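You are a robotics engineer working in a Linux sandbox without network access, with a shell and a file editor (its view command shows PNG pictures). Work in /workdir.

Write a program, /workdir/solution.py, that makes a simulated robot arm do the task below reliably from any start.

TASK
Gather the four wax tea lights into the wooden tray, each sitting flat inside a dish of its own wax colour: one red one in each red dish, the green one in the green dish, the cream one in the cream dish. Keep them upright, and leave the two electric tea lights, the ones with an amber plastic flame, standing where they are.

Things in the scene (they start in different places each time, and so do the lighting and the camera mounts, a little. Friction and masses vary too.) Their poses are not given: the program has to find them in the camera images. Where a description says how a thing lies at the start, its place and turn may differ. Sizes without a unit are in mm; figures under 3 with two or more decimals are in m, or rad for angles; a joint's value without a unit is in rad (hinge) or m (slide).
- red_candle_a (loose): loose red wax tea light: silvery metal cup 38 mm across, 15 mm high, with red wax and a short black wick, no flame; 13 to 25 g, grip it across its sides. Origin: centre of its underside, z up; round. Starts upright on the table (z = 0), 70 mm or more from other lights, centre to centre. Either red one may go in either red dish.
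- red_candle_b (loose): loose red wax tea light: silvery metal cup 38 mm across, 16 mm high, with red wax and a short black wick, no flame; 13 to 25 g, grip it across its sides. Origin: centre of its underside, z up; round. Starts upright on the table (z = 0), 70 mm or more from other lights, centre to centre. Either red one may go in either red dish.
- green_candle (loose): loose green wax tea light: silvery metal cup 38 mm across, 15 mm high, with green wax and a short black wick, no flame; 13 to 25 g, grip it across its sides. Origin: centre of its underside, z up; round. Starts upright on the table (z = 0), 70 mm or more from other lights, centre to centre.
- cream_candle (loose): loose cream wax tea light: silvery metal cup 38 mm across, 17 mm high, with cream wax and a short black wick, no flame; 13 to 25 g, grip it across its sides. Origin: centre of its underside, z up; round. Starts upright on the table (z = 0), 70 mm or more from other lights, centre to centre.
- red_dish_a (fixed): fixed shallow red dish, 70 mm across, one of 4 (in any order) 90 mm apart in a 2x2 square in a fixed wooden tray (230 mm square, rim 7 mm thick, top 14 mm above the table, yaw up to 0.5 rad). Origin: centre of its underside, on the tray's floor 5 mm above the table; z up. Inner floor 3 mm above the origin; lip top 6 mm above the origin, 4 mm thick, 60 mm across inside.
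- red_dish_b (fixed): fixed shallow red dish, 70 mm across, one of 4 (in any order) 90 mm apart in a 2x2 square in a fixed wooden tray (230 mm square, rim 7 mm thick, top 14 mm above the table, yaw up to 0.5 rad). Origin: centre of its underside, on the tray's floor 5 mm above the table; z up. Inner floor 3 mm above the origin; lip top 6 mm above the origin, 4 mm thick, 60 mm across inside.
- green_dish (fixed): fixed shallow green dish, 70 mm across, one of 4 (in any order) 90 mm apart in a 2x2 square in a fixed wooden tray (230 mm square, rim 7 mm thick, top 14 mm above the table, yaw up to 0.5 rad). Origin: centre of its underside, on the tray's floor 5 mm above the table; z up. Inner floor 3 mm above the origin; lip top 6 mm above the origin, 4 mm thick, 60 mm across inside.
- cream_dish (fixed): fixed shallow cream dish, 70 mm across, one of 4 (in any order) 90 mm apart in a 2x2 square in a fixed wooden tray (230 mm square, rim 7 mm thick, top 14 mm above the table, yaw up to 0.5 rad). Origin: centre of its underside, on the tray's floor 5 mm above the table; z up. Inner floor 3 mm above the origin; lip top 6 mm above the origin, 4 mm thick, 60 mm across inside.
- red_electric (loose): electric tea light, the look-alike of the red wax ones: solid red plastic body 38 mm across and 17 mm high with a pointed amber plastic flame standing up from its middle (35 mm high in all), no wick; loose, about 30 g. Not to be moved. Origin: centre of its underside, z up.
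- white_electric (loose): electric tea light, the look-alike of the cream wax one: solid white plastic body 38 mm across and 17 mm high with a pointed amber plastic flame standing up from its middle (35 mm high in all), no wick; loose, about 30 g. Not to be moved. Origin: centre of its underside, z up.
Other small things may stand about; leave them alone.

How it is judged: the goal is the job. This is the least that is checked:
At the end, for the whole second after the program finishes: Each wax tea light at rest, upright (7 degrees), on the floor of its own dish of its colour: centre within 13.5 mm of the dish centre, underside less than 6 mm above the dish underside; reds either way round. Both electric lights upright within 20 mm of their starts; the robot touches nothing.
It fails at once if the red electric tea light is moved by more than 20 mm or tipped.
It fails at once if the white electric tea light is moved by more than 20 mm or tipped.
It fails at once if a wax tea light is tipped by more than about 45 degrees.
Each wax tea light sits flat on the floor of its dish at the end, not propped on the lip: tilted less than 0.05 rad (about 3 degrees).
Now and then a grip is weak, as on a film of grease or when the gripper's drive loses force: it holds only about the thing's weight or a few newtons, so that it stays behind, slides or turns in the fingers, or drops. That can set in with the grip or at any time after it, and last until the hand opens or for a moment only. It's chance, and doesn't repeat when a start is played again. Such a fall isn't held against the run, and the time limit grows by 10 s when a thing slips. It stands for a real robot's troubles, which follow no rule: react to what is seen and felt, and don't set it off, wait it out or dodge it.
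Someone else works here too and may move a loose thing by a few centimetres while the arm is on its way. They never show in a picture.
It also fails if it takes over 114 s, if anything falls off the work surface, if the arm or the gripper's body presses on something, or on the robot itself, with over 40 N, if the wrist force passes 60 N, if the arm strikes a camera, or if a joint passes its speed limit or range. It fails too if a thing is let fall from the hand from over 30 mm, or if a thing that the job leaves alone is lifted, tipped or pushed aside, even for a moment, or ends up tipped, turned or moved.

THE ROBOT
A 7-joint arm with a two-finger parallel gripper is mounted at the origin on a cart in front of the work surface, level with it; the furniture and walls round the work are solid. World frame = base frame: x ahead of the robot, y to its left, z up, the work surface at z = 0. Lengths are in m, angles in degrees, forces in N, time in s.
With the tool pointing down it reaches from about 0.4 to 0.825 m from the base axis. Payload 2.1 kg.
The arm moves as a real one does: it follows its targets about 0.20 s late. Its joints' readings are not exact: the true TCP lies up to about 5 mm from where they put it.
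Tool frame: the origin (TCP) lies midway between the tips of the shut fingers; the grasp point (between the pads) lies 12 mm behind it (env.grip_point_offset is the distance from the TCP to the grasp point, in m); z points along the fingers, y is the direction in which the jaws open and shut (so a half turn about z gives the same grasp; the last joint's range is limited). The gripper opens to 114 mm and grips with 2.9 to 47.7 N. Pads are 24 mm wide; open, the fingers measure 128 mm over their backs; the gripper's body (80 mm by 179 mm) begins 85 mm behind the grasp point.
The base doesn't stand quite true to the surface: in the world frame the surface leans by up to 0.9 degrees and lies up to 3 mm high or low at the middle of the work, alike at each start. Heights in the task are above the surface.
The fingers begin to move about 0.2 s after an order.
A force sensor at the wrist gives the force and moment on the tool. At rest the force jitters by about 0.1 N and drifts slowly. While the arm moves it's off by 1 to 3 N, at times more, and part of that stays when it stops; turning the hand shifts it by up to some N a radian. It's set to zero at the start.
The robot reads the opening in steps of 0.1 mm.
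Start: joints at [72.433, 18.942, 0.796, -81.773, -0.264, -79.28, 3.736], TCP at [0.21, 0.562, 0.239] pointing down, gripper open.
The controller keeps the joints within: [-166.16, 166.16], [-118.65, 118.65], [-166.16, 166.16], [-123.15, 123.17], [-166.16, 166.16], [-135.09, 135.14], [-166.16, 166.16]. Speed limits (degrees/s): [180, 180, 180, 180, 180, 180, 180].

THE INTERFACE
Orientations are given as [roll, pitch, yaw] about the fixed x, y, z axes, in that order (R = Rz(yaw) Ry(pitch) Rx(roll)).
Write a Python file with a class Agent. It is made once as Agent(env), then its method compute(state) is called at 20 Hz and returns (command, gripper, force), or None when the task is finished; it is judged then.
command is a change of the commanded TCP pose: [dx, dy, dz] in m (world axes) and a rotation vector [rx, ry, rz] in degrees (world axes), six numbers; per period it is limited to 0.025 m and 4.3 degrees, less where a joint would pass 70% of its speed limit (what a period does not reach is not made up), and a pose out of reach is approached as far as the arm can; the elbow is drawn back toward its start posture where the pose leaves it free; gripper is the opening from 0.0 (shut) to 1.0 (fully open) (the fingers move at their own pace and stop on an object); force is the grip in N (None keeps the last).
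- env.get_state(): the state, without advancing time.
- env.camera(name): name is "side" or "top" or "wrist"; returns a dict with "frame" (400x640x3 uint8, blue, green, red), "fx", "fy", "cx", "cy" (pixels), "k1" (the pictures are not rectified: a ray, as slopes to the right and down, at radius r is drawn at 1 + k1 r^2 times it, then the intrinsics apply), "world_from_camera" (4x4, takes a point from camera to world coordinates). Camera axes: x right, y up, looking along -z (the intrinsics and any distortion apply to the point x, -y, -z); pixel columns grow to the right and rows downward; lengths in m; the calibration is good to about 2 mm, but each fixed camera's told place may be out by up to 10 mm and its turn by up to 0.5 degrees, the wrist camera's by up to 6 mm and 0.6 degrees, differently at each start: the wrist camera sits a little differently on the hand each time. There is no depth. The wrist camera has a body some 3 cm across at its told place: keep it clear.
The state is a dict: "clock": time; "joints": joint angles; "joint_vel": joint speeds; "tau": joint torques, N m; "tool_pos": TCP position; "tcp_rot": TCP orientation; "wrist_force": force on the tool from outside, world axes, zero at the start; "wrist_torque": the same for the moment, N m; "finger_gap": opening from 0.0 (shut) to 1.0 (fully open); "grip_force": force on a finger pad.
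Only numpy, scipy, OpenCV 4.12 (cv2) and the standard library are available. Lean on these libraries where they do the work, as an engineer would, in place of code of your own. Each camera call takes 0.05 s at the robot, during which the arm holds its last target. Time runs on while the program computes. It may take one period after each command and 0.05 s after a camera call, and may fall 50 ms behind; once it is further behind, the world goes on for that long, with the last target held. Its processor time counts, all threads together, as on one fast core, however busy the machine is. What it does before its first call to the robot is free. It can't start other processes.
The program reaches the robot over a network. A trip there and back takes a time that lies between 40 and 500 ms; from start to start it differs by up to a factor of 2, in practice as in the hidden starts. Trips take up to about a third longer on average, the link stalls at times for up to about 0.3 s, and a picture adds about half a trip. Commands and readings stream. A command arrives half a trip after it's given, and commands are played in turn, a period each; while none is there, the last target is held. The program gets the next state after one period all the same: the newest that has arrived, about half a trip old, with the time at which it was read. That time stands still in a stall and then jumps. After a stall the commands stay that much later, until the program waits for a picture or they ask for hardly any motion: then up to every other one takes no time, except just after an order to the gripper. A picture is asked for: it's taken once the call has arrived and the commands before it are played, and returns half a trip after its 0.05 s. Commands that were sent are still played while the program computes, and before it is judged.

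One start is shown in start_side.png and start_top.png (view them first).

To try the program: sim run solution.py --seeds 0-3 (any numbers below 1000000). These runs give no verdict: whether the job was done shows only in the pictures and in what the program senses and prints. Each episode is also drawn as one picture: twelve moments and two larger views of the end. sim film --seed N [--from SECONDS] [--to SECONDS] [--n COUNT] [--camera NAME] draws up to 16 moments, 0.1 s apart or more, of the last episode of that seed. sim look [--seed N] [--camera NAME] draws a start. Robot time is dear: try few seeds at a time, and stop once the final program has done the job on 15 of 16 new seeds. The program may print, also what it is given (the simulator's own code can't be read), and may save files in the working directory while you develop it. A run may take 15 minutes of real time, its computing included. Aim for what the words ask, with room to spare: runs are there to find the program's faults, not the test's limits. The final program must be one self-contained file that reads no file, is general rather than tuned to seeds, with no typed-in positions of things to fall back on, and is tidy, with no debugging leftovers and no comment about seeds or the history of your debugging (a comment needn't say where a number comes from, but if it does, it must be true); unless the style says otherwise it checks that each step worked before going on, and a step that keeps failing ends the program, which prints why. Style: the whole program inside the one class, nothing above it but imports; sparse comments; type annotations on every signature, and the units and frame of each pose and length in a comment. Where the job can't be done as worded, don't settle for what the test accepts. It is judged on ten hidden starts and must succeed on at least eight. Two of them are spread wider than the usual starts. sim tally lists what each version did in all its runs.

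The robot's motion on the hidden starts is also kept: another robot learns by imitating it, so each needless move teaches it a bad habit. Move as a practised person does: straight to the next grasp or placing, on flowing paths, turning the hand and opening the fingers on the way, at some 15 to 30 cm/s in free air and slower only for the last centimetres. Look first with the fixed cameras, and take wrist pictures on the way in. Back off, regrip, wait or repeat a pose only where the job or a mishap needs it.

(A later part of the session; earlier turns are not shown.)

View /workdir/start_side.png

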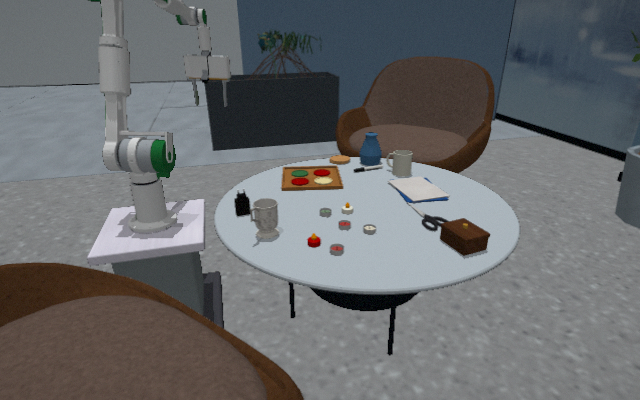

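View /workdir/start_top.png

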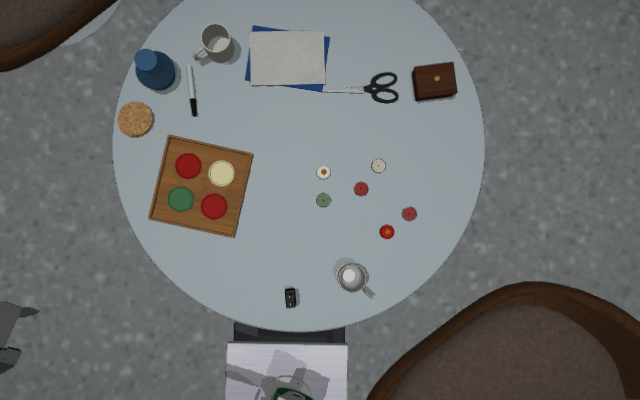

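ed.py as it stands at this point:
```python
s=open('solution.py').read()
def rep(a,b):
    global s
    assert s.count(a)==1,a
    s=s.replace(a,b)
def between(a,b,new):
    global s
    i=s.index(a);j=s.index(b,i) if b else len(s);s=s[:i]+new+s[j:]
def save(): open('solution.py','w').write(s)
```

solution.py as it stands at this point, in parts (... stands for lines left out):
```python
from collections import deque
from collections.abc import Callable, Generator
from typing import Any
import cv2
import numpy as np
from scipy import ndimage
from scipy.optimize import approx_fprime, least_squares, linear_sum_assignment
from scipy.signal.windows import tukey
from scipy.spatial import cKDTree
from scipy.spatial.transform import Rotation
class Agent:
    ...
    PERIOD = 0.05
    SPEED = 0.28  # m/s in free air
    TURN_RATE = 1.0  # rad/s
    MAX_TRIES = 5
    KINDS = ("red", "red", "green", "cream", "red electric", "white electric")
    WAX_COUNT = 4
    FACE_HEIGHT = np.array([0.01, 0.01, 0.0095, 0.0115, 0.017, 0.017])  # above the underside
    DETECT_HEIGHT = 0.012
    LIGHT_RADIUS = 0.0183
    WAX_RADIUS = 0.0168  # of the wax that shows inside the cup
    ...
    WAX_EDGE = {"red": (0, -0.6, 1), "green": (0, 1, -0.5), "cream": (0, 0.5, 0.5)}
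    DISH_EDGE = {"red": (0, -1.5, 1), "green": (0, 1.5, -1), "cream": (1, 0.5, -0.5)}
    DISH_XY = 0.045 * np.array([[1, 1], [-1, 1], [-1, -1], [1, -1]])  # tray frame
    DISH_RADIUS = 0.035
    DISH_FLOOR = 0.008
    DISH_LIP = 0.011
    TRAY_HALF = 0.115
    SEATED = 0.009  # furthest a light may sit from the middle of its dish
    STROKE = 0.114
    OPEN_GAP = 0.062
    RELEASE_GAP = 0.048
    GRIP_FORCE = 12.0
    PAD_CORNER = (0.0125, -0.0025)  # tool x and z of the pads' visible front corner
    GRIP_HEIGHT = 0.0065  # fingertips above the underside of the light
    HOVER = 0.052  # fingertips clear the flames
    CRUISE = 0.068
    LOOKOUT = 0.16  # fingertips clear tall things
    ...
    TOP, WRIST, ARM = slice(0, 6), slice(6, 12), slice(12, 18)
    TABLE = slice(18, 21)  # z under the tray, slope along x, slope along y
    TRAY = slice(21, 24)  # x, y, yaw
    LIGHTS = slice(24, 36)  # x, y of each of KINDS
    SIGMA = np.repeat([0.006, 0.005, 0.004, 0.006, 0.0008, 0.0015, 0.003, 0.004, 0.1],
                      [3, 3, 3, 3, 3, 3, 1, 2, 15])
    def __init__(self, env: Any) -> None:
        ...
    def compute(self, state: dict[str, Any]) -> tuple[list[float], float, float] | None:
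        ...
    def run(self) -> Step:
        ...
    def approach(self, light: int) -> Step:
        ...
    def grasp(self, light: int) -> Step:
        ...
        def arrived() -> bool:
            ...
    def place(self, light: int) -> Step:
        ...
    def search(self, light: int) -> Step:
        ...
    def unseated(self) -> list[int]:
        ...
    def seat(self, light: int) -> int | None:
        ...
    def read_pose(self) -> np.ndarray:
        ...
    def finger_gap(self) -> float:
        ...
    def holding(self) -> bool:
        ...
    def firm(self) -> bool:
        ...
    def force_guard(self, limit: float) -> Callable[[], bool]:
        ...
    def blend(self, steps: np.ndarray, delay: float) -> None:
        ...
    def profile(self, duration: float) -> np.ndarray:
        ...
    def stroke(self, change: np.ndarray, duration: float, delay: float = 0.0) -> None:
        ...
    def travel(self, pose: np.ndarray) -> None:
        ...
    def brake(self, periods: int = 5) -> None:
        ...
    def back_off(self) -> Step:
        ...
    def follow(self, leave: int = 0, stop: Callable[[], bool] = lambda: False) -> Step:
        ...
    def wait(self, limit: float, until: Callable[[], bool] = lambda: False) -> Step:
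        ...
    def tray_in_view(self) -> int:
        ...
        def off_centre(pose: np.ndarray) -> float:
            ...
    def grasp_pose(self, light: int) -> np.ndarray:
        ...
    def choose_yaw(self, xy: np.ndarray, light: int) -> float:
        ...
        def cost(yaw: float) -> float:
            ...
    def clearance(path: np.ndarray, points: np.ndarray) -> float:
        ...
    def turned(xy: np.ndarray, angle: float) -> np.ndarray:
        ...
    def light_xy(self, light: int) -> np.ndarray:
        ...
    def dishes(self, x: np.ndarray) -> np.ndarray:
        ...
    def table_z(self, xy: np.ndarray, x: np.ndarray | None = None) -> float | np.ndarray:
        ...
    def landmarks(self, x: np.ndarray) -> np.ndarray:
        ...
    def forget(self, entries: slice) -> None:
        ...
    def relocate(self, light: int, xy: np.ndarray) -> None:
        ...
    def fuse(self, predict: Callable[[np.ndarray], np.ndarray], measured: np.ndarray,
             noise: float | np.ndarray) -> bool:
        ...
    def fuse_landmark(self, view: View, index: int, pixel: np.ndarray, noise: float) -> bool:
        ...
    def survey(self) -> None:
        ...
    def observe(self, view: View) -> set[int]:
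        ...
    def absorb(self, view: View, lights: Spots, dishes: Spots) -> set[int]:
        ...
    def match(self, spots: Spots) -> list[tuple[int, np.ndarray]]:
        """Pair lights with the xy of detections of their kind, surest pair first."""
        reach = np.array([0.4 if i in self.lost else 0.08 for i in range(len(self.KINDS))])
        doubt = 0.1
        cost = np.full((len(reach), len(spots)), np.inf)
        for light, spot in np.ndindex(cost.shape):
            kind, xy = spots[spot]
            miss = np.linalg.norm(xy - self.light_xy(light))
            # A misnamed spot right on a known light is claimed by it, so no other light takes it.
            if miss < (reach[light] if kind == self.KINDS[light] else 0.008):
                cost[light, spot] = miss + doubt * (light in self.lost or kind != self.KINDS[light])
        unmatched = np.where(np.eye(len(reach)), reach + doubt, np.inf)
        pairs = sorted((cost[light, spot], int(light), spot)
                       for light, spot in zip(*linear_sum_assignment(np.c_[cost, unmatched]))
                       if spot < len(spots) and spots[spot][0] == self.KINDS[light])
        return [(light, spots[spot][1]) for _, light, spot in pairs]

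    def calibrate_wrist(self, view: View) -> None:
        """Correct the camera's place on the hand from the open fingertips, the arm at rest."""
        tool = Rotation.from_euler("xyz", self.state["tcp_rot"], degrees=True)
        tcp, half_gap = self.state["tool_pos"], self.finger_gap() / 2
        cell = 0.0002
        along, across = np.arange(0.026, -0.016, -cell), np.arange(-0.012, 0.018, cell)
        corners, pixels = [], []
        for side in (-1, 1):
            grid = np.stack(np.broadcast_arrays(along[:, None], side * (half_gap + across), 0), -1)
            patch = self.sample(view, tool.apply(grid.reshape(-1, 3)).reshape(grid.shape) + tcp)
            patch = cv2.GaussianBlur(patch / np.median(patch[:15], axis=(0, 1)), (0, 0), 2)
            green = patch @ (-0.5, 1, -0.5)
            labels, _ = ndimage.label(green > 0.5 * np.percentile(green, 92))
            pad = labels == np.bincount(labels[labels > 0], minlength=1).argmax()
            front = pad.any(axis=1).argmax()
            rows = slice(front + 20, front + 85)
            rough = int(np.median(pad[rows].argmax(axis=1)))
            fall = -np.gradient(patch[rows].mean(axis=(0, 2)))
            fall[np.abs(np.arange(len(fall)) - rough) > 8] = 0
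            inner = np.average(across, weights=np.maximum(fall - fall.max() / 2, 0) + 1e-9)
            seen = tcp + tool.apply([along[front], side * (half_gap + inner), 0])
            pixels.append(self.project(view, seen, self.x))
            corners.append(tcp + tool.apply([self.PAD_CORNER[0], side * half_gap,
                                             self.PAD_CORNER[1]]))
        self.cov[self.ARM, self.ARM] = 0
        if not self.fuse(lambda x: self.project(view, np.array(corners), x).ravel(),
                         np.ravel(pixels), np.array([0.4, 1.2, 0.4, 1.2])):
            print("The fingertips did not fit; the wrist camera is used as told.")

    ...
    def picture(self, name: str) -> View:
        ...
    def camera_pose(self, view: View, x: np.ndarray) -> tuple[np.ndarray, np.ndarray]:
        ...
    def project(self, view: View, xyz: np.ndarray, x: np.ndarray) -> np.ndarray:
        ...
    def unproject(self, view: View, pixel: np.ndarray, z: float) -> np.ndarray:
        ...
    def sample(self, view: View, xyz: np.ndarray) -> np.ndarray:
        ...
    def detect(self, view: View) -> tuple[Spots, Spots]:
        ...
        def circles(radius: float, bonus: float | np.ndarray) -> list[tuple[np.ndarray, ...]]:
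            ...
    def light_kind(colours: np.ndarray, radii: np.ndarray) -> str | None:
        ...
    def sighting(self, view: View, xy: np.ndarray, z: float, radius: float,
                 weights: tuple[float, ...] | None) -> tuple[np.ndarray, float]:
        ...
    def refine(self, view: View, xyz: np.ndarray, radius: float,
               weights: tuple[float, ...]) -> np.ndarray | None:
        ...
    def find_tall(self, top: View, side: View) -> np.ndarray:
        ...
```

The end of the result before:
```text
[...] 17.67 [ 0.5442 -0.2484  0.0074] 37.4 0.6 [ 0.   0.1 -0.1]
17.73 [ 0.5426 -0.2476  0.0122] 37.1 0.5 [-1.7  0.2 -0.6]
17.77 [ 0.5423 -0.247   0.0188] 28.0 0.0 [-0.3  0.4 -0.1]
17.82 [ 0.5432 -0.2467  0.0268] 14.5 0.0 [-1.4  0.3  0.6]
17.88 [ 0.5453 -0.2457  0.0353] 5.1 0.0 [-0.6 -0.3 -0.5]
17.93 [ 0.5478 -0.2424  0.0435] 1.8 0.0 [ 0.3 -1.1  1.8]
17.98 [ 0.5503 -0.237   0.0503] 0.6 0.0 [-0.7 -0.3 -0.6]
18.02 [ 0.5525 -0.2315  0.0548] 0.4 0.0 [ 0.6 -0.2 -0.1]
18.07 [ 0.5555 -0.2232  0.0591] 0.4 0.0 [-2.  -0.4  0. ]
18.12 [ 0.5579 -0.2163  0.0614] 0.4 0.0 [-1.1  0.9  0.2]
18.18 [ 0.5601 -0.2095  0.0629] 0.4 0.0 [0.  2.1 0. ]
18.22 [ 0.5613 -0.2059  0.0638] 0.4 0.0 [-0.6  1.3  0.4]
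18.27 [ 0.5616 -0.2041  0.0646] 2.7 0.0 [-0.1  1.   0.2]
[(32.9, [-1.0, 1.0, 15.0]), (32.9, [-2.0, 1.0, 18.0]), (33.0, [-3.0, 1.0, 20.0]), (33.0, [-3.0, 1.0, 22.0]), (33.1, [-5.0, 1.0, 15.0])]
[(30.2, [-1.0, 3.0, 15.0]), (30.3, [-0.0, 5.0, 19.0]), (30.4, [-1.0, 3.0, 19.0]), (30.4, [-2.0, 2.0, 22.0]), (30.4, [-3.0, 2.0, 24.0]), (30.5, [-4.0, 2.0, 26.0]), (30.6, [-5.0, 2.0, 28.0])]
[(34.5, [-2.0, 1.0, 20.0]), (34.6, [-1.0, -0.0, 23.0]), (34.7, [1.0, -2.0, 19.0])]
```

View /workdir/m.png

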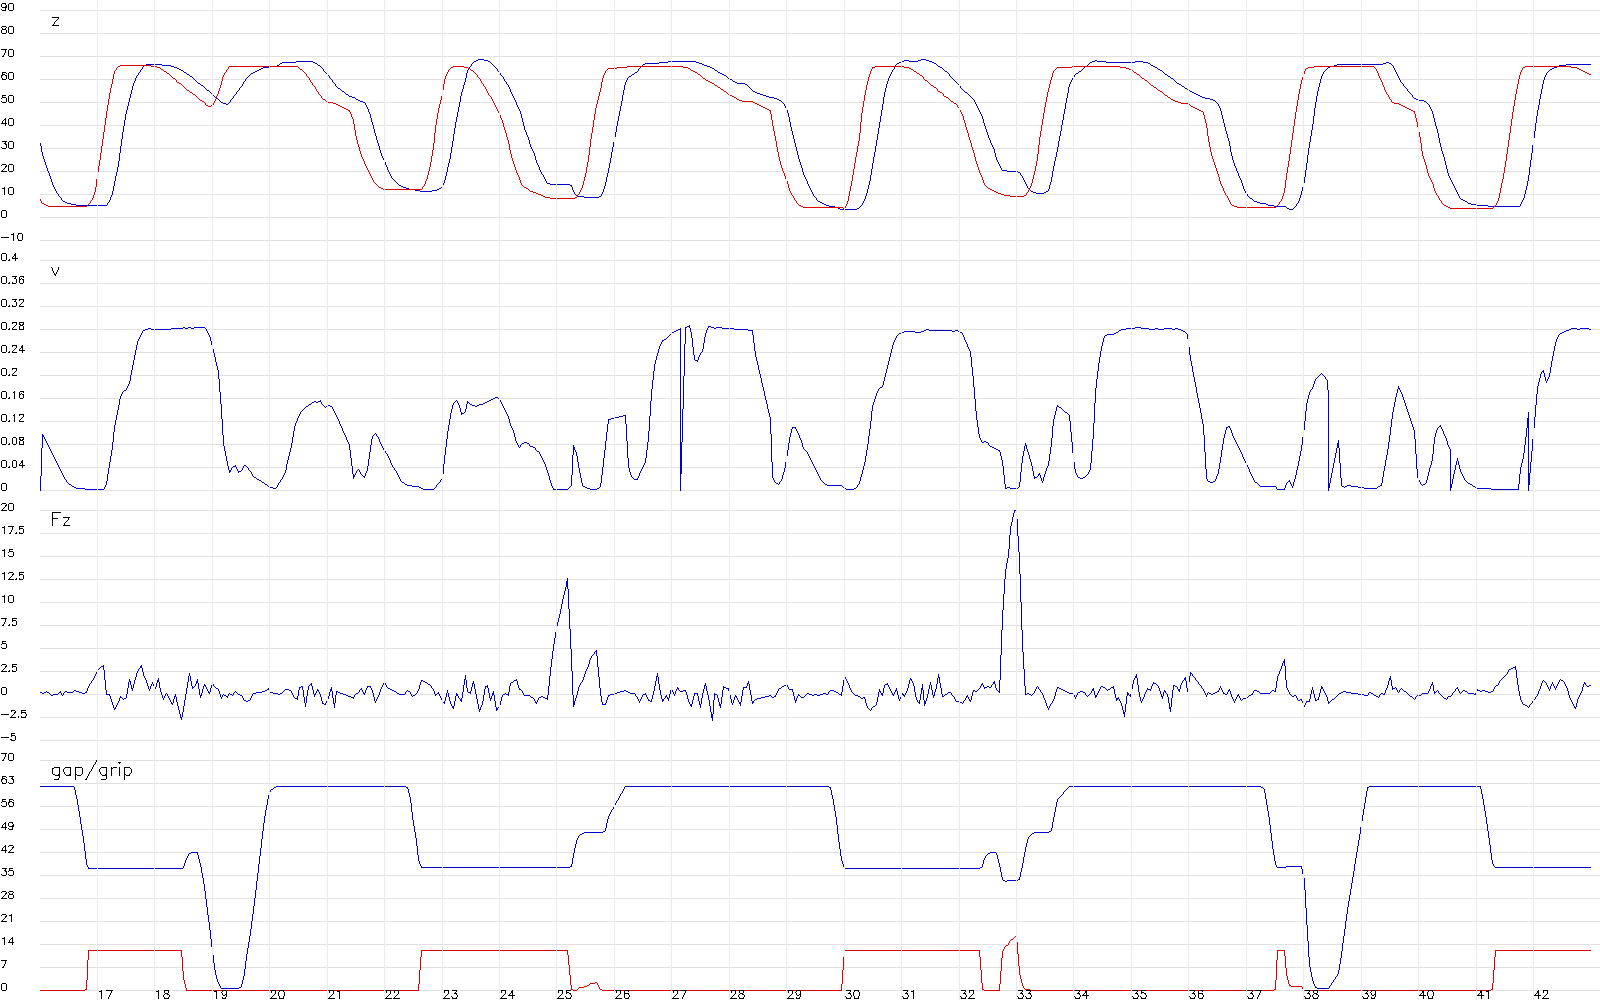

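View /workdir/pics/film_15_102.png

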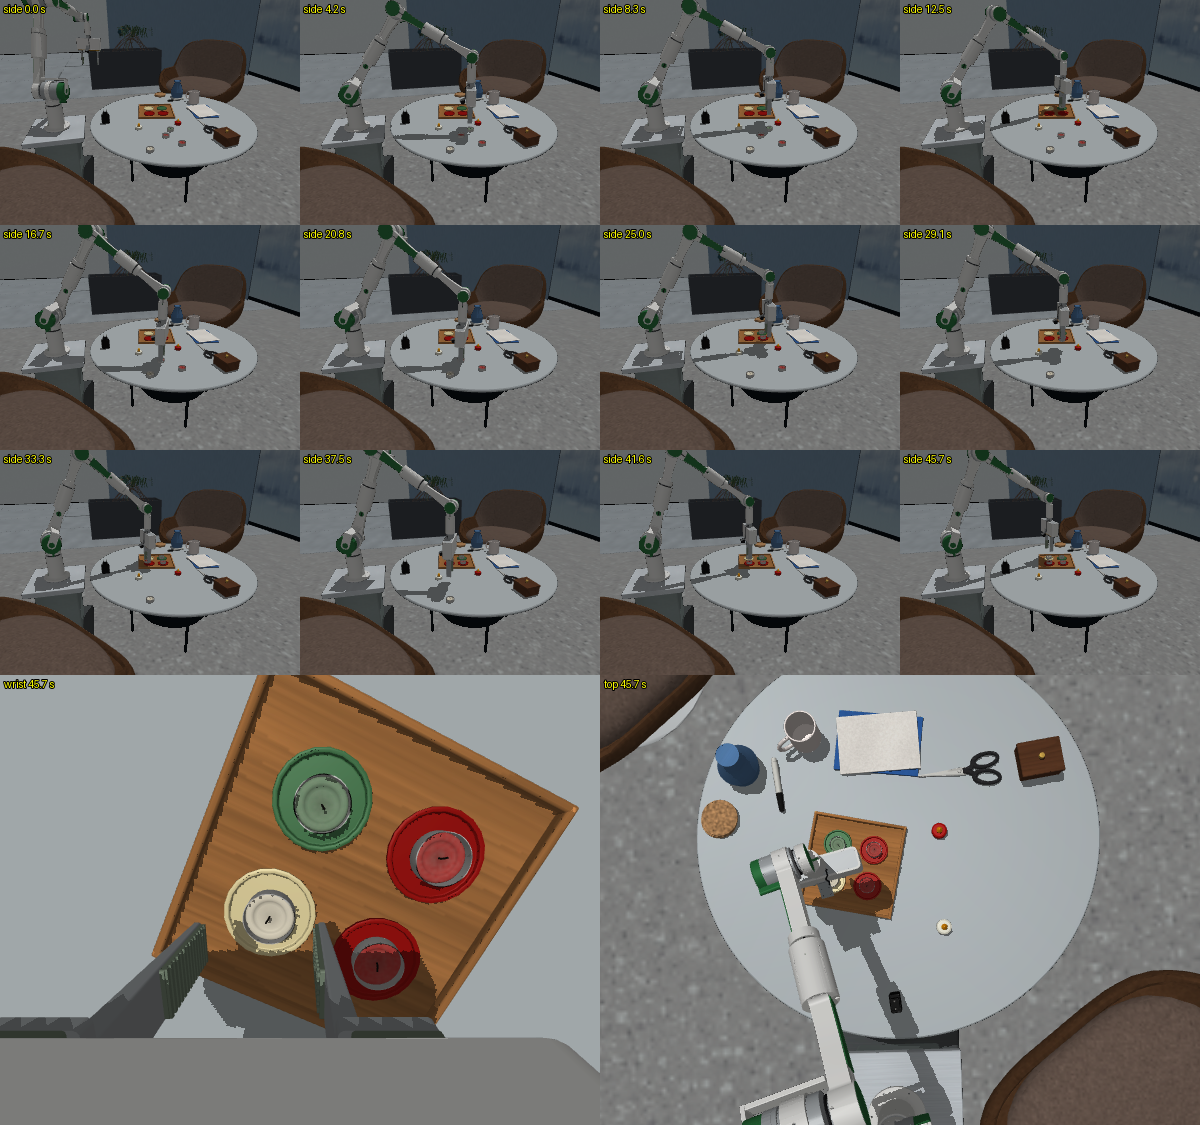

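```bash
cd /workdir; python3 - <<'E'
from ed import *
between("        reach = np.array([0.4","    def calibrate_wrist(",'''        merit = np.zeros((len(self.KINDS), len(spots)))
        for light, spot in np.ndindex(merit.shape):
            kind, xy = spots[spot]
            miss = np.linalg.norm(xy - self.light_xy(light))
            if light in self.lost:
                merit[light, spot] = (kind == self.KINDS[light]) * max(0.4 - miss, 0)
            elif kind == self.KINDS[light]:
                merit[light, spot] = (miss < 0.08) * (1 - 5 * miss)
            elif miss < 0.008:
                merit[light, spot] = 0.9  # misnamed, but no other light may take it
        pairs = sorted(zip(*linear_sum_assignment(merit, maximize=True)), key=lambda p: -merit[p])
        return [(int(light), spots[spot][1]) for light, spot in pairs
                if merit[light, spot] > 0 and spots[spot][0] == self.KINDS[light]]

''')
save()
E
python3 mar.py 2>&1 | tail -4; sim film --seed 102 --from 38.6 --to 40.6 --n 6 --camera wrist
```

```text
  [0.85 0.07 0.11 0.05 0.19 0.84 0.02 1.   0.71]
cream True 15 
  [ 0.71  0.03  0.09 -0.49  0.08  0.27  0.    0.71 -0.09] 
  [0.86 0.07 0.11 0.1  0.64 0.75 0.01 1.   0.57]
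picture: /workdir/pics/part_0_102.png
```

View /workdir/pics/part_0_102.png

```bash
cd /workdir; cat solution.py
```

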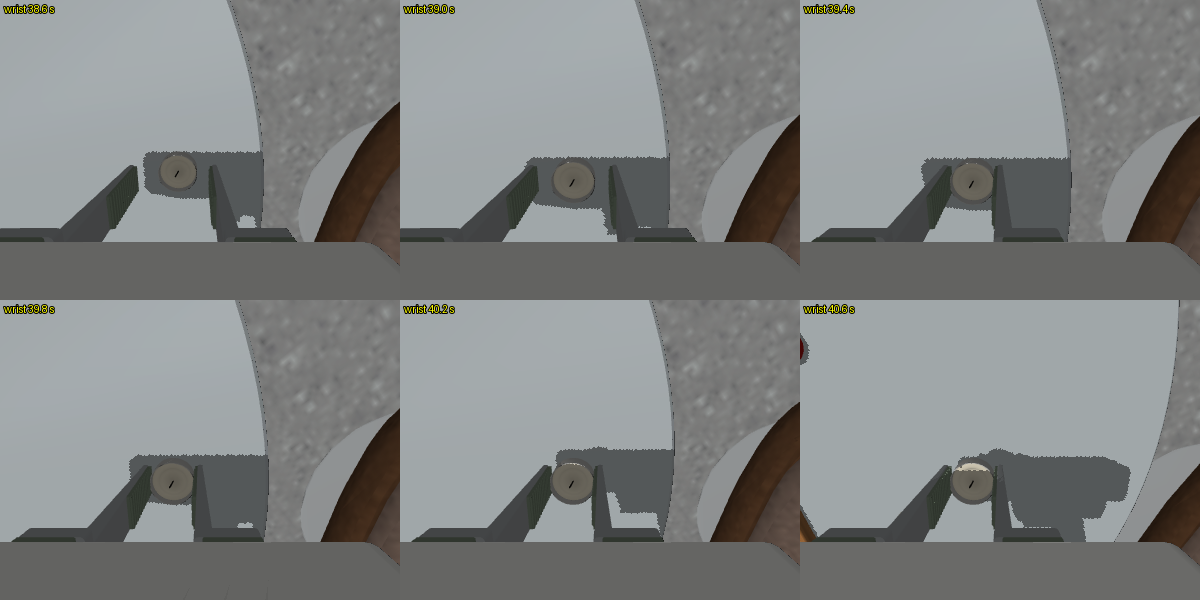

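```text
from collections import deque
from collections.abc import Callable, Generator
from typing import Any

import cv2
import numpy as np
from scipy import ndimage
from scipy.optimize import approx_fprime, least_squares, linear_sum_assignment
from scipy.signal.windows import tukey
from scipy.spatial import cKDTree
from scipy.spatial.transform import Rotation


class Agent:
    """Puts each wax tea light into a dish of its colour.

    Lengths are in m, angles in rad, forces in N and times in s. Points (xy, xyz) are in the
    world frame unless noted, and heights are above the table. A pose is [x, y, z, yaw] of the
    TCP in the world frame, fingers down. Pixels are (column, row).
    """

    Step = Generator[None, None, Any]  # yields once per control period
    View = dict[str, Any]
    Spots = list[tuple[str, np.ndarray]]  # kind and xy of each detection

    PERIOD = 0.05
    SPEED = 0.28  # m/s in free air
    TURN_RATE = 1.0  # rad/s
    MAX_TRIES = 5

    KINDS = ("red", "red", "green", "cream", "red electric", "white electric")
    WAX_COUNT = 4
    FACE_HEIGHT = np.array([0.01, 0.01, 0.0095, 0.0115, 0.017, 0.017])  # above the underside
    DETECT_HEIGHT = 0.012
    LIGHT_RADIUS = 0.0183
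    WAX_RADIUS = 0.0168  # of the wax that shows inside the cup
    # Weights on blue, green, red that fall sharply at the edge of the wax or of the dish.
    WAX_EDGE = {"red": (0, -0.6, 1), "green": (0, 1, -0.5), "cream": (0, 0.5, 0.5)}
    DISH_EDGE = {"red": (0, -1.5, 1), "green": (0, 1.5, -1), "cream": (1, 0.5, -0.5)}
    DISH_XY = 0.045 * np.array([[1, 1], [-1, 1], [-1, -1], [1, -1]])  # tray frame
    DISH_RADIUS = 0.035
    DISH_FLOOR = 0.008
    DISH_LIP = 0.011
    TRAY_HALF = 0.115
    SEATED = 0.009  # furthest a light may sit from the middle of its dish

    STROKE = 0.114
    OPEN_GAP = 0.062
    RELEASE_GAP = 0.048
    GRIP_FORCE = 12.0
    PAD_CORNER = (0.0125, -0.0025)  # tool x and z of the pads' visible front corner
    GRIP_HEIGHT = 0.0065  # fingertips above the underside of the light
    HOVER = 0.052  # fingertips clear the flames
    CRUISE = 0.068
    LOOKOUT = 0.16  # fingertips clear tall things

    # The filter's state. Camera errors are a shift and a rotation vector in the camera's frame;
    # ARM is the world shift and camera-frame turn from joint errors in the latest wrist picture.
    TOP, WRIST, ARM = slice(0, 6), slice(6, 12), slice(12, 18)
    TABLE = slice(18, 21)  # z under the tray, slope along x, slope along y
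    TRAY = slice(21, 24)  # x, y, yaw
    LIGHTS = slice(24, 36)  # x, y of each of KINDS
    SIGMA = np.repeat([0.006, 0.005, 0.004, 0.006, 0.0008, 0.0015, 0.003, 0.004, 0.1],
                      [3, 3, 3, 3, 3, 3, 1, 2, 15])

    def __init__(self, env: Any) -> None:
        cv2.setNumThreads(1)
        self.env = env
        self.state = env.get_state()
        self.goal = self.read_pose()  # pose at the end of the plan
        self.plan = np.zeros((0, 4))  # pose changes, one per coming period
        self.gap = self.STROKE
        self.recent_force: deque[float] = deque(maxlen=20)  # upward, on the tool
        self.x = np.zeros(len(self.SIGMA))
        self.cov = np.diag(self.SIGMA ** 2)
        self.support = np.zeros(len(self.KINDS))  # height of each light's underside
        self.lost: set[int] = set()
        self.dish_kinds: list[str] = []
        self.tall = np.zeros((0, 2))  # xy of things that could meet the gripper's body
        self.job = self.run()

    def compute(self, state: dict[str, Any]) -> tuple[list[float], float, float] | None:
        self.state = state
        self.recent_force.append(state["wrist_force"][2])
        try:
            next(self.job)
        except StopIteration:
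            return None
        except RuntimeError as reason:
            print(f"Stopped: {reason}")
            return None
        dx, dy, dz, dyaw = self.plan[0] if len(self.plan) else np.zeros(4)
        self.plan = self.plan[1:]
        return [dx, dy, dz, 0.0, 0.0, np.degrees(dyaw)], self.gap / self.STROKE, self.GRIP_FORCE

    # The job

    def run(self) -> Step:
        self.survey()
        tries = np.zeros(self.WAX_COUNT, int)
        while waiting := self.unseated():
            light = min(waiting, key=lambda i: np.linalg.norm(self.light_xy(i) - self.goal[:2]))
            tries[light] += 1
            if tries[light] > self.MAX_TRIES:
                yield from self.follow()
                raise RuntimeError(f"the {self.KINDS[light]} light failed {self.MAX_TRIES} times")
            if (yield from self.approach(light)) and (yield from self.grasp(light)):
                yield from self.place(light)
            if light in self.lost:
                yield from self.search(light)
            if not self.unseated():
                yield from self.follow()
                self.observe(self.picture("top"))
        print("All four wax lights were seen seated in their dishes.")

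    def approach(self, light: int) -> Step:
        """Hover over the light; true once a wrist picture shows it between the fingers."""
        self.gap = self.OPEN_GAP
        from_afar = self.goal[2] > self.table_z(self.goal[:2]) + self.LOOKOUT + 0.02
        self.travel(self.grasp_pose(light))
        if from_afar:
            # A picture of the tray on the way in fixes its place and the table's height.
            yield from self.follow(leave=max(self.tray_in_view(), 15))
            self.observe(self.picture("wrist"))
            self.stroke(self.grasp_pose(light) - self.goal, max(len(self.plan) * self.PERIOD, 0.5))
        for _ in range(4):
            yield from self.follow()
            # The arm is still coasting, so a finger may hide the light in the first picture.
            if not any(light in self.observe(self.picture("wrist")) for _ in range(2)):
                print(f"The {self.KINDS[light]} light is not under the hand.")
                self.lost.add(light)
                return False
            if np.linalg.norm(self.light_xy(light) - self.goal[:2]) < 0.012:
                return self.seat(light) is None
            print(f"The {self.KINDS[light]} light has moved.")
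            self.travel(self.grasp_pose(light))
        return False

    def grasp(self, light: int) -> Step:
        """Go down and close; true if the light is held firmly."""
        xy = self.light_xy(light) - self.x[self.ARM][:2]
        drop = self.table_z(xy) + self.support[light] + self.GRIP_HEIGHT - self.goal[2]
        blocked = self.force_guard(6.0)

        def arrived() -> bool:
            return np.linalg.norm(self.state["tool_pos"] - self.goal[:3]) < 0.007

        self.stroke(np.r_[xy - self.goal[:2], 0.45 * drop, 0], 0.4)
        self.stroke(np.array([0, 0, 0.55 * drop, 0]), 0.8)
        yield from self.follow(stop=blocked)
        yield from self.wait(1.2, lambda: blocked() or arrived())
        if blocked() or not arrived():
            print(f"The fingers did not get down round the {self.KINDS[light]} light.")
            self.support[light] += 0.002
            yield from self.back_off()
            return False
        for _ in range(2):
            self.gap = 0.0
            yield from self.wait(1.3, lambda: self.firm() or self.finger_gap() < 0.025)
            if self.holding() and self.firm():
                self.goal = self.read_pose()
                return True
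            weak = self.holding()
            print(f"The grip on the {self.KINDS[light]} light {'is weak' if weak else 'missed'}.")
            self.gap = self.OPEN_GAP
            yield from self.wait(1.2, lambda: self.finger_gap() > self.RELEASE_GAP)
            if not weak:
                break
        yield from self.back_off()
        return False

    def place(self, light: int) -> Step:
        """Carry the light to a free dish of its colour, set it down and look at the result."""
        taken = {self.seat(i) for i in range(self.WAX_COUNT)}
        free = [self.dishes(self.x)[d] for d, kind in enumerate(self.dish_kinds)
                if kind == self.KINDS[light] and d not in taken]
        xy = min(free, key=lambda dish: np.linalg.norm(dish - self.goal[:2]))
        hang = self.goal[2] - self.table_z(self.goal[:2]) - self.support[light]
        touchdown = self.table_z(xy) + self.DISH_FLOOR + hang
        self.travel(np.r_[xy, self.table_z(xy) + self.HOVER, self.choose_yaw(xy, light)])
        self.stroke(np.array([0, 0, touchdown + 0.001 - self.goal[2], 0]), 0.8,
                    delay=(len(self.plan) - 6) * self.PERIOD)
        yield from self.follow(leave=4, stop=lambda: not self.holding())
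        landed = self.force_guard(2.0)
        if self.holding():
            self.stroke(np.array([0, 0, -0.004, 0]), 0.7)
            yield from self.follow(stop=lambda: landed() or not self.holding())
        self.brake()
        self.relocate(light, self.state["tool_pos"][:2])
        self.lost.add(light)  # until a picture shows where it is
        if not self.holding():
            print(f"The {self.KINDS[light]} light slipped from the fingers.")
            return
        self.gap = self.RELEASE_GAP
        yield from self.wait(1.2, lambda: self.finger_gap() > self.RELEASE_GAP - 0.007)
        self.stroke(np.array([0, 0, self.table_z(xy) + self.CRUISE - self.goal[2], 0]), 0.7)
        yield from self.wait(0.15)
        self.gap = self.OPEN_GAP
        yield from self.follow(leave=2)
        self.observe(self.picture("wrist"))

    def search(self, light: int) -> Step:
        """Find a light that is not where it was expected, drawing back only as far as needed."""
        for height, aside in ((self.CRUISE, 0.0), (self.LOOKOUT, 0.0), (self.LOOKOUT, 0.45)):
            turn = -aside * np.sign(self.goal[1])
            xy = self.turned(self.goal[:2], turn)
            self.travel(np.r_[xy, self.table_z(xy) + height, self.goal[3] + turn])
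            yield from self.follow(leave=4)
            self.gap = self.OPEN_GAP
            yield from self.wait(0.5)
            for camera in ("wrist", "top"):
                self.observe(self.picture(camera))
                if light not in self.lost:
                    return
        raise RuntimeError(f"the {self.KINDS[light]} light is nowhere to be seen upright")

    def unseated(self) -> list[int]:
        return [light for light in range(self.WAX_COUNT) if self.seat(light) is None]

    def seat(self, light: int) -> int | None:
        """The dish of its own colour in which the light sits, if any."""
        for dish, xy in enumerate(self.dishes(self.x)):
            near = np.linalg.norm(xy - self.light_xy(light)) < self.SEATED
            if near and self.dish_kinds[dish] == self.KINDS[light]:
                return dish
        return None

    # Motion

    def read_pose(self) -> np.ndarray:
        return np.r_[self.state["tool_pos"], np.radians(self.state["tcp_rot"][2])]

    def finger_gap(self) -> float:
        return self.state["finger_gap"] * self.STROKE

    def holding(self) -> bool:
        return 0.03 < self.finger_gap() < 0.044

    def firm(self) -> bool:
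        return self.state["grip_force"] > 0.6 * self.GRIP_FORCE

    def force_guard(self, limit: float) -> Callable[[], bool]:
        """A test for an upward force of more than the limit beyond the present level."""
        rest = np.median(self.recent_force)
        return lambda: self.recent_force[-1] - rest > limit

    def blend(self, steps: np.ndarray, delay: float) -> None:
        """Lay per-period pose changes over the plan, so that successive moves flow together."""
        start = max(round(delay / self.PERIOD), 0)
        self.plan = np.pad(self.plan, ((0, max(start + len(steps) - len(self.plan), 0)), (0, 0)))
        self.plan[start:start + len(steps)] += steps
        self.goal = self.goal + steps.sum(axis=0)

    def profile(self, duration: float) -> np.ndarray:
        """Share of a move made in each period, with smooth ramps."""
        speed = tukey(round(duration / self.PERIOD) + 1, min(0.9 / duration, 1.0))[1:-1]
        return speed / speed.sum()

    def stroke(self, change: np.ndarray, duration: float, delay: float = 0.0) -> None:
        self.blend(np.outer(self.profile(duration), change), delay)

    def travel(self, pose: np.ndarray) -> None:
        """Plan a move that lifts clear, crosses straight if it can, and sinks to the pose."""
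        start = self.goal
        change = pose - start
        distance = np.linalg.norm(change[:2])
        duration = 0.45 + max(np.linalg.norm(change[:3]) / self.SPEED,
                              abs(change[3]) / self.TURN_RATE)
        done = np.r_[0, np.cumsum(self.profile(duration))][:, None]
        line = start[:2] + done * change[:2]
        middle = (start[:2] + pose[:2]) / 2
        bulge = 4 * done * (1 - done) * middle / np.linalg.norm(middle)
        nearest = min(0.45, np.linalg.norm(line[[0, -1]], axis=1).min() - 0.01)
        paths = [line + bow * bulge for bow in np.arange(0, 0.25, 0.01)]
        paths = [p for p in paths if np.linalg.norm(p, axis=1).min() > nearest] or paths[-1:]
        margin = min(0.05, self.clearance(line[[0, -1]], self.tall) - 0.01)
        low = start[2] + done[:, 0] * change[2] < self.table_z(middle) + self.LOOKOUT - 0.02
        clear = [p for p in paths[:9] if self.clearance(p[low], self.tall) >= margin]
        height = (self.CRUISE if distance > 0.08 else self.HOVER) if clear else self.LOOKOUT
        top = max(self.table_z(middle) + height, start[2], pose[2])

        lift, sink = top - start[2], top - pose[2]
        lift_time, sink_time = (0.45 + span / self.SPEED for span in (lift, sink))
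        if not clear:
            delay, sink_delay = lift_time - 0.2, lift_time + duration - 0.4
        else:
            delay = 0.2 if start[2] < self.table_z(start[:2]) + 0.04 else 0.0
            sink_time = duration if sink > 0.05 else max(sink_time, 0.6 * duration)
            sink_delay = delay + duration - sink_time
        track = np.c_[(clear or paths)[0], 0 * done, done * change[3]]
        self.stroke(np.array([0, 0, lift, 0]), lift_time)
        self.blend(np.diff(track, axis=0), delay)
        self.stroke(np.array([0, 0, -sink, 0]), sink_time, sink_delay)

    def brake(self, periods: int = 5) -> None:
        steps = self.plan[:periods]
        self.goal = self.goal - self.plan.sum(axis=0)
        self.plan = np.zeros((0, 4))
        self.blend(steps * np.linspace(1, 0, len(steps) + 2)[1:-1, None], 0.0)

    def back_off(self) -> Step:
        """Rise to hovering height and take up the pose that the arm has really reached."""
        self.brake(periods=0)
        rise = self.table_z(self.goal[:2]) + self.HOVER - self.goal[2]
        self.stroke(np.array([0, 0, rise, 0]), 0.6)
        yield from self.follow()
        yield from self.wait(0.6)
        self.goal = self.read_pose()

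    def follow(self, leave: int = 0, stop: Callable[[], bool] = lambda: False) -> Step:
        while len(self.plan) > leave and not stop():
            yield

    def wait(self, limit: float, until: Callable[[], bool] = lambda: False) -> Step:
< truncated lines 315-404 >
...ray, noise: float) -> bool:
        return self.fuse(lambda x: self.project(view, self.landmarks(x)[index], x), pixel, noise)

    def survey(self) -> None:
        """Find the tray, the lights and tall things, and calibrate the wrist camera."""
        top = self.picture("top")
        lights, dishes = self.detect(top)
        dishes = dishes[:4]
        if sorted(kind for kind, _ in dishes) != sorted(self.KINDS[:self.WAX_COUNT]):
            raise RuntimeError("the four dishes were not found")
        centre = np.mean([xy for _, xy in dishes], axis=0)
        dishes.sort(key=lambda dish: np.arctan2(*(dish[1] - centre)[::-1]))
        self.dish_kinds = [kind for kind, _ in dishes]
        self.x[self.TRAY] = *centre, np.arctan2(*(dishes[0][1] - dishes[1][1])[::-1])
        for light, kind in enumerate(self.KINDS):
            spots = [xy for found, xy in lights if found == kind]
            rank = self.KINDS[:light].count(kind)
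            if len(spots) <= rank:
                raise RuntimeError(f"a {kind} light was not found")
            self.relocate(light, spots[rank])
        self.absorb(top, lights, dishes)
        self.tall = self.find_tall(top, self.picture("side"))
        self.calibrate_wrist(self.picture("wrist"))

    def observe(self, view: View) -> set[int]:
        if view["name"] == "wrist":
            self.x[self.ARM] = 0
            self.forget(self.ARM)
            smear = 0.15 * self.plan[:1, :3].sum(axis=0)  # along the way the hand is moving
            self.cov[self.ARM, self.ARM][:3, :3] += np.outer(smear, smear)
        return self.absorb(view, *self.detect(view))

    def absorb(self, view: View, lights: Spots, dishes: Spots) -> set[int]:
        """Match detections to the known things and fuse them; returns the lights that were seen."""
        marks = self.landmarks(self.x)
        first_dish = len(self.KINDS)
        dish_sightings = []
        for kind, xy in dishes:
            misses = np.linalg.norm(marks[first_dish:, :2] - xy, axis=1)
            if misses.min() < 0.04:
                dish = first_dish + int(misses.argmin())
                dish_sightings.append((dish, *self.sighting(
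                    view, xy, marks[dish, 2], self.DISH_RADIUS, self.DISH_EDGE[kind])))
        light_sightings = [(light, *self.sighting(view, xy, marks[light, 2], self.WAX_RADIUS,
                                                  self.WAX_EDGE.get(self.KINDS[light])))
                           for light, xy in self.match(lights)]
        for dish, pixel, noise in dish_sightings:
            self.fuse_landmark(view, dish, pixel, noise)
        for light, pixel, noise in light_sightings:
            if light in self.lost or not self.fuse_landmark(view, light, pixel, noise):
                self.relocate(light, self.unproject(view, pixel, marks[light, 2]))
                self.fuse_landmark(view, light, pixel, noise)
                self.lost.discard(light)
        return {light for light, _, _ in light_sightings}

    def match(self, spots: Spots) -> list[tuple[int, np.ndarray]]:
        """Pair lights with the xy of detections of their kind, surest pair first."""
        merit = np.zeros((len(self.KINDS), len(spots)))
        for light, spot in np.ndindex(merit.shape):
            kind, xy = spots[spot]
            miss = np.linalg.norm(xy - self.light_xy(light))
            if light in self.lost:
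                merit[light, spot] = (kind == self.KINDS[light]) * max(0.4 - miss, 0)
            elif kind == self.KINDS[light]:
                merit[light, spot] = (miss < 0.08) * (1 - 5 * miss)
            elif miss < 0.008:
                merit[light, spot] = 0.9  # misnamed, but no other light may take it
        pairs = sorted(zip(*linear_sum_assignment(merit, maximize=True)), key=lambda p: -merit[p])
        return [(int(light), spots[spot][1]) for light, spot in pairs
                if merit[light, spot] > 0 and spots[spot][0] == self.KINDS[light]]

    def calibrate_wrist(self, view: View) -> None:
        """Correct the camera's place on the hand from the open fingertips, the arm at rest."""
        tool = Rotation.from_euler("xyz", self.state["tcp_rot"], degrees=True)
        tcp, half_gap = self.state["tool_pos"], self.finger_gap() / 2
        cell = 0.0002
        along, across = np.arange(0.026, -0.016, -cell), np.arange(-0.012, 0.018, cell)
        corners, pixels = [], []
        for side in (-1, 1):
            grid = np.stack(np.broadcast_arrays(along[:, None], side * (half_gap + across), 0), -1)
            patch = self.sample(view, tool.apply(grid.reshape(-1, 3)).reshape(grid.shape) + tcp)
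            patch = cv2.GaussianBlur(patch / np.median(patch[:15], axis=(0, 1)), (0, 0), 2)
            green = patch @ (-0.5, 1, -0.5)
            labels, _ = ndimage.label(green > 0.5 * np.percentile(green, 92))
            pad = labels == np.bincount(labels[labels > 0], minlength=1).argmax()
            front = pad.any(axis=1).argmax()
            rows = slice(front + 20, front + 85)
            rough = int(np.median(pad[rows].argmax(axis=1)))
            fall = -np.gradient(patch[rows].mean(axis=(0, 2)))
            fall[np.abs(np.arange(len(fall)) - rough) > 8] = 0
            inner = np.average(across, weights=np.maximum(fall - fall.max() / 2, 0) + 1e-9)
            seen = tcp + tool.apply([along[front], side * (half_gap + inner), 0])
            pixels.append(self.project(view, seen, self.x))
            corners.append(tcp + tool.apply([self.PAD_CORNER[0], side * half_gap,
                                             self.PAD_CORNER[1]]))
        self.cov[self.ARM, self.ARM] = 0
        if not self.fuse(lambda x: self.project(view, np.array(corners), x).ravel(),
                         np.ravel(pixels), np.array([0.4, 1.2, 0.4, 1.2])):
            print("The fingertips did not fit; the wrist camera is used as told.")

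    # Cameras

    def picture(self, name: str) -> View:
        view = dict(self.env.camera(name), name=name)
        view["matrix"] = np.array([[view["fx"], 0, view["cx"]], [0, view["fy"], view["cy"]],
                                   [0, 0, 1]])
        view["distortion"] = np.array([view["k1"], 0, 0, 0])
        small = view["frame"][::6, ::6].reshape(-1, 3).astype(np.float32)
        grey = small[small.min(axis=1) >= 0.8 * small.max(axis=1)]
        table = np.median(grey[grey.sum(axis=1) >= np.percentile(grey.sum(axis=1), 80)], axis=0)
        view["image"] = view["frame"] * (1 / table)  # the lit table reads about 1 in each colour
        return view

    def camera_pose(self, view: View, x: np.ndarray) -> tuple[np.ndarray, np.ndarray]:
        """Corrected camera axes (right, down, ahead) as world columns, and its xyz."""
        told = np.asarray(view["world_from_camera"])
        axes, origin = told[:3, :3] * [1, -1, -1], told[:3, 3]
        if view["name"] == "side":
            return axes, origin
        error = x[self.TOP] if view["name"] == "top" else x[self.WRIST]
        arm = x[self.ARM] * (view["name"] == "wrist")
        return axes @ cv2.Rodrigues(error[3:] + arm[3:])[0], origin + axes @ error[:3] + arm[:3]

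    def project(self, view: View, xyz: np.ndarray, x: np.ndarray) -> np.ndarray:
        axes, origin = self.camera_pose(view, x)
        local = (xyz - origin) @ axes
        slopes = local[..., :2] / local[..., 2:]
        slopes = slopes * (1 + view["k1"] * (slopes ** 2).sum(axis=-1, keepdims=True))
        return slopes * (view["fx"], view["fy"]) + (view["cx"], view["cy"])

    def unproject(self, view: View, pixel: np.ndarray, z: float) -> np.ndarray:
        axes, origin = self.camera_pose(view, self.x)
        slopes = cv2.undistortPoints(pixel.reshape(1, 1, 2), view["matrix"], view["distortion"])
        ray = axes @ np.r_[slopes.ravel(), 1]
        return (origin + ray * (z - origin[2]) / ray[2])[:2]

    def sample(self, view: View, xyz: np.ndarray) -> np.ndarray:
        """Colours, 0 to 255, at a 2-D array of points."""
        pixels = self.project(view, xyz, self.x).astype(np.float32)
        return cv2.remap(view["frame"], pixels, None, cv2.INTER_CUBIC).astype(np.float32)

    def detect(self, view: View) -> tuple[Spots, Spots]:
        """Kind and rough xy of the lights and of the dishes in view, clearest first."""
        cell = 0.0015
        axes, origin = self.camera_pose(view, self.x)
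        if view["name"] == "top":
            corner, size = np.array([0.15, -0.66]), (512, 880)
        else:
            corner, size = origin[:2] - 0.24, (320, 320)
        z = self.table_z(corner + cell * np.array(size) / 2) + self.DETECT_HEIGHT
        to_ray = axes.T @ np.c_[[cell, 0, 0], [0, cell, 0], np.r_[corner, z] - origin]
        maps = cv2.initUndistortRectifyMap(view["matrix"], view["distortion"], None,
                                           np.linalg.inv(to_ray), size, cv2.CV_32FC1)
        plan = cv2.remap(view["image"], *maps, cv2.INTER_CUBIC, borderMode=cv2.BORDER_REPLICATE)
        tone = cv2.log(0.94 * cv2.max(plan, 0) + 0.06)
        smooth = cv2.GaussianBlur(tone, (0, 0), 1.0)
        gx, gy = (cv2.Sobel(smooth, -1, dx, 1 - dx, scale=1 / 8) for dx in (1, 0))
        xx, yy, xy = (cv2.transform(p, np.ones((1, 3))) for p in (gx * gx, gy * gy, gx * gy))
        energy = xx + yy + 0.015 ** 2
        amber = np.minimum(tone[..., 1], tone[..., 2]) - tone[..., 0]
        flame = cv2.GaussianBlur(amber, (0, 0), 1.3) - cv2.blur(amber, (19, 19))
        offsets = cell * np.mgrid[-32:33, -32:33]
        radii, angles = np.hypot(*offsets), np.arctan2(*offsets)

        def circles(radius: float, bonus: float | np.ndarray) -> list[tuple[np.ndarray, ...]]:
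            """Places ringed by edges that face them: xy and the colours round about."""
            ring = np.exp(-0.5 * ((radii - radius) / (0.08 * radius)) ** 2)
            ring /= ring.sum()
            score = (cv2.filter2D((xx - yy) / energy, -1, ring * np.cos(2 * angles))
                     + cv2.filter2D(2 * xy / energy, -1, ring * np.sin(2 * angles)) + bonus)
            peaks = (score > 0.55) & (score == cv2.dilate(score, np.ones((13, 13))))
            cells = sorted(np.argwhere(peaks).tolist(), key=lambda at: -score[at[0], at[1]])
            return [(corner + cell * np.array([col, row]),
                     cv2.getRectSubPix(tone, radii.shape, (col, row))) for row, col in cells]

        lights, dishes = [], []
        for place, colours in circles(self.LIGHT_RADIUS, np.clip(2 * flame, 0, 0.25)):
            kind = self.light_kind(colours, radii)
            apart = all(np.linalg.norm(place - other) > 0.03 for _, other in lights)
            if kind and apart and 0.3 < np.linalg.norm(place) < 0.845:
                lights.append((kind, place))
        for place, colours in circles(self.DISH_RADIUS, 0.0):
            blue, green, red = np.median(colours[(radii > 0.022) & (radii < 0.03)], axis=0)
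            wood = np.median(colours[(radii > 0.04) & (radii < 0.048)], axis=0)
            if wood[2] - wood[0] > 0.25:
                kind = "red" if red - green > 0.25 else "green" if green - red > 0.12 else "cream"
                dishes.append((kind, place))
        return lights, dishes

    @staticmethod
    def light_kind(colours: np.ndarray, radii: np.ndarray) -> str | None:
        """Name a round thing from log colours relative to the table, at given radii from it."""
        blue, green, red = np.median(colours[(radii > 0.009) & (radii < 0.014)], axis=0)
        around = np.median(colours[(radii > 0.027) & (radii < 0.046), 1])
        core = colours[radii < 0.007]
        amber = np.percentile(core[:, 1:].min(axis=1) - core[:, 0], 85)
        flame = amber - (min(green, red) - blue) > 0.13
        if red - green > 0.25:
            return None if green - blue > 0.27 else "red electric" if flame else "red"
        if green - red > 0.045 and green - blue > 0.045:
            return "green" if green - red < 0.26 else None
        if green < -1.2 or abs(red - blue) > 0.35:
            return None
        if flame:
            return "white electric"
        wick = green - core[:, 1].min() > 0.1
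        return "cream" if wick and (green > around - 0.25 or red - blue > 0.08) else None

    def sighting(self, view: View, xy: np.ndarray, z: float, radius: float,
                 weights: tuple[float, ...] | None) -> tuple[np.ndarray, float]:
        """Pixel of the middle of a detected disc that lies at level z, and its error in pixels."""
        rough = self.project(view, np.r_[xy, self.table_z(xy) + self.DETECT_HEIGHT], self.x)
        centre = np.r_[self.unproject(view, rough, z), z]
        fine = self.refine(view, centre, radius, weights) if weights else None
        return (rough, 2.5) if fine is None else (self.project(view, fine, self.x), 0.5)

    def refine(self, view: View, xyz: np.ndarray, radius: float,
               weights: tuple[float, ...]) -> np.ndarray | None:
        """xyz of the middle of a level disc near xyz, or None unless most of its edge shows."""
        angles = np.linspace(0, 2 * np.pi, 48, endpoint=False)
        spokes = np.c_[np.cos(angles), np.sin(angles), 0 * angles]
        radii = radius + np.arange(-0.007, 0.007, 0.0002)
        level = self.sample(view, xyz + spokes[:, None] * radii[:, None]) @ weights
        slope = ndimage.gaussian_filter1d(level, 3, axis=1, order=1)
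        fall = -slope * np.exp(-0.5 * ((radii - radius) / 0.005) ** 2)
        edge, strength = radii[fall.argmax(axis=1)] - radius, fall.max(axis=1)
        basis = np.c_[spokes[:, :2], np.ones(48)]
        fit = least_squares(lambda p: basis @ p - edge, np.zeros(3), lambda p: basis,
                            loss="cauchy", f_scale=0.0007, xtol=1e-3)
        good = (np.abs(fit.fun) < 0.0015) & (strength > 0.2 * np.median(strength))
        if good.mean() < 0.7 or abs(fit.x[2]) > 0.003:
            return None
        return xyz + np.r_[fit.x[:2], 0]

    def find_tall(self, top: View, side: View) -> np.ndarray:
        """xy where a column up to near the gripper's body shows no bare table in either view."""
        grid = np.moveaxis(np.mgrid[0.2:0.95:0.008, -0.6:0.6:0.008], 0, -1)
        solid = np.ones(grid.shape[:2], bool)
        for view in (top, side):
            edges = cv2.Canny(cv2.convertScaleAbs(view["image"], alpha=180), 40, 90)
            edges[view["image"].min(axis=2) < 0.4] = 255
            filled = cv2.morphologyEx(edges, cv2.MORPH_CLOSE, np.ones((11, 11)))
            for height in (0.03, 0.05, 0.07):
                pixels = self.project(view, np.dstack([grid, np.full(solid.shape, height)]), self.x)
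                solid &= cv2.remap(filled, pixels.astype(np.float32), None, cv2.INTER_NEAREST) > 0
        in_tray = self.turned(grid - self.x[self.TRAY][:2], -self.x[self.TRAY][2])
        solid &= np.abs(in_tray).max(axis=-1) > self.TRAY_HALF + 0.02
        solid &= cKDTree(self.x[self.LIGHTS].reshape(-1, 2)).query(grid)[0] > 0.05
        return grid[ndimage.binary_opening(solid, np.ones((3, 3)))]
```

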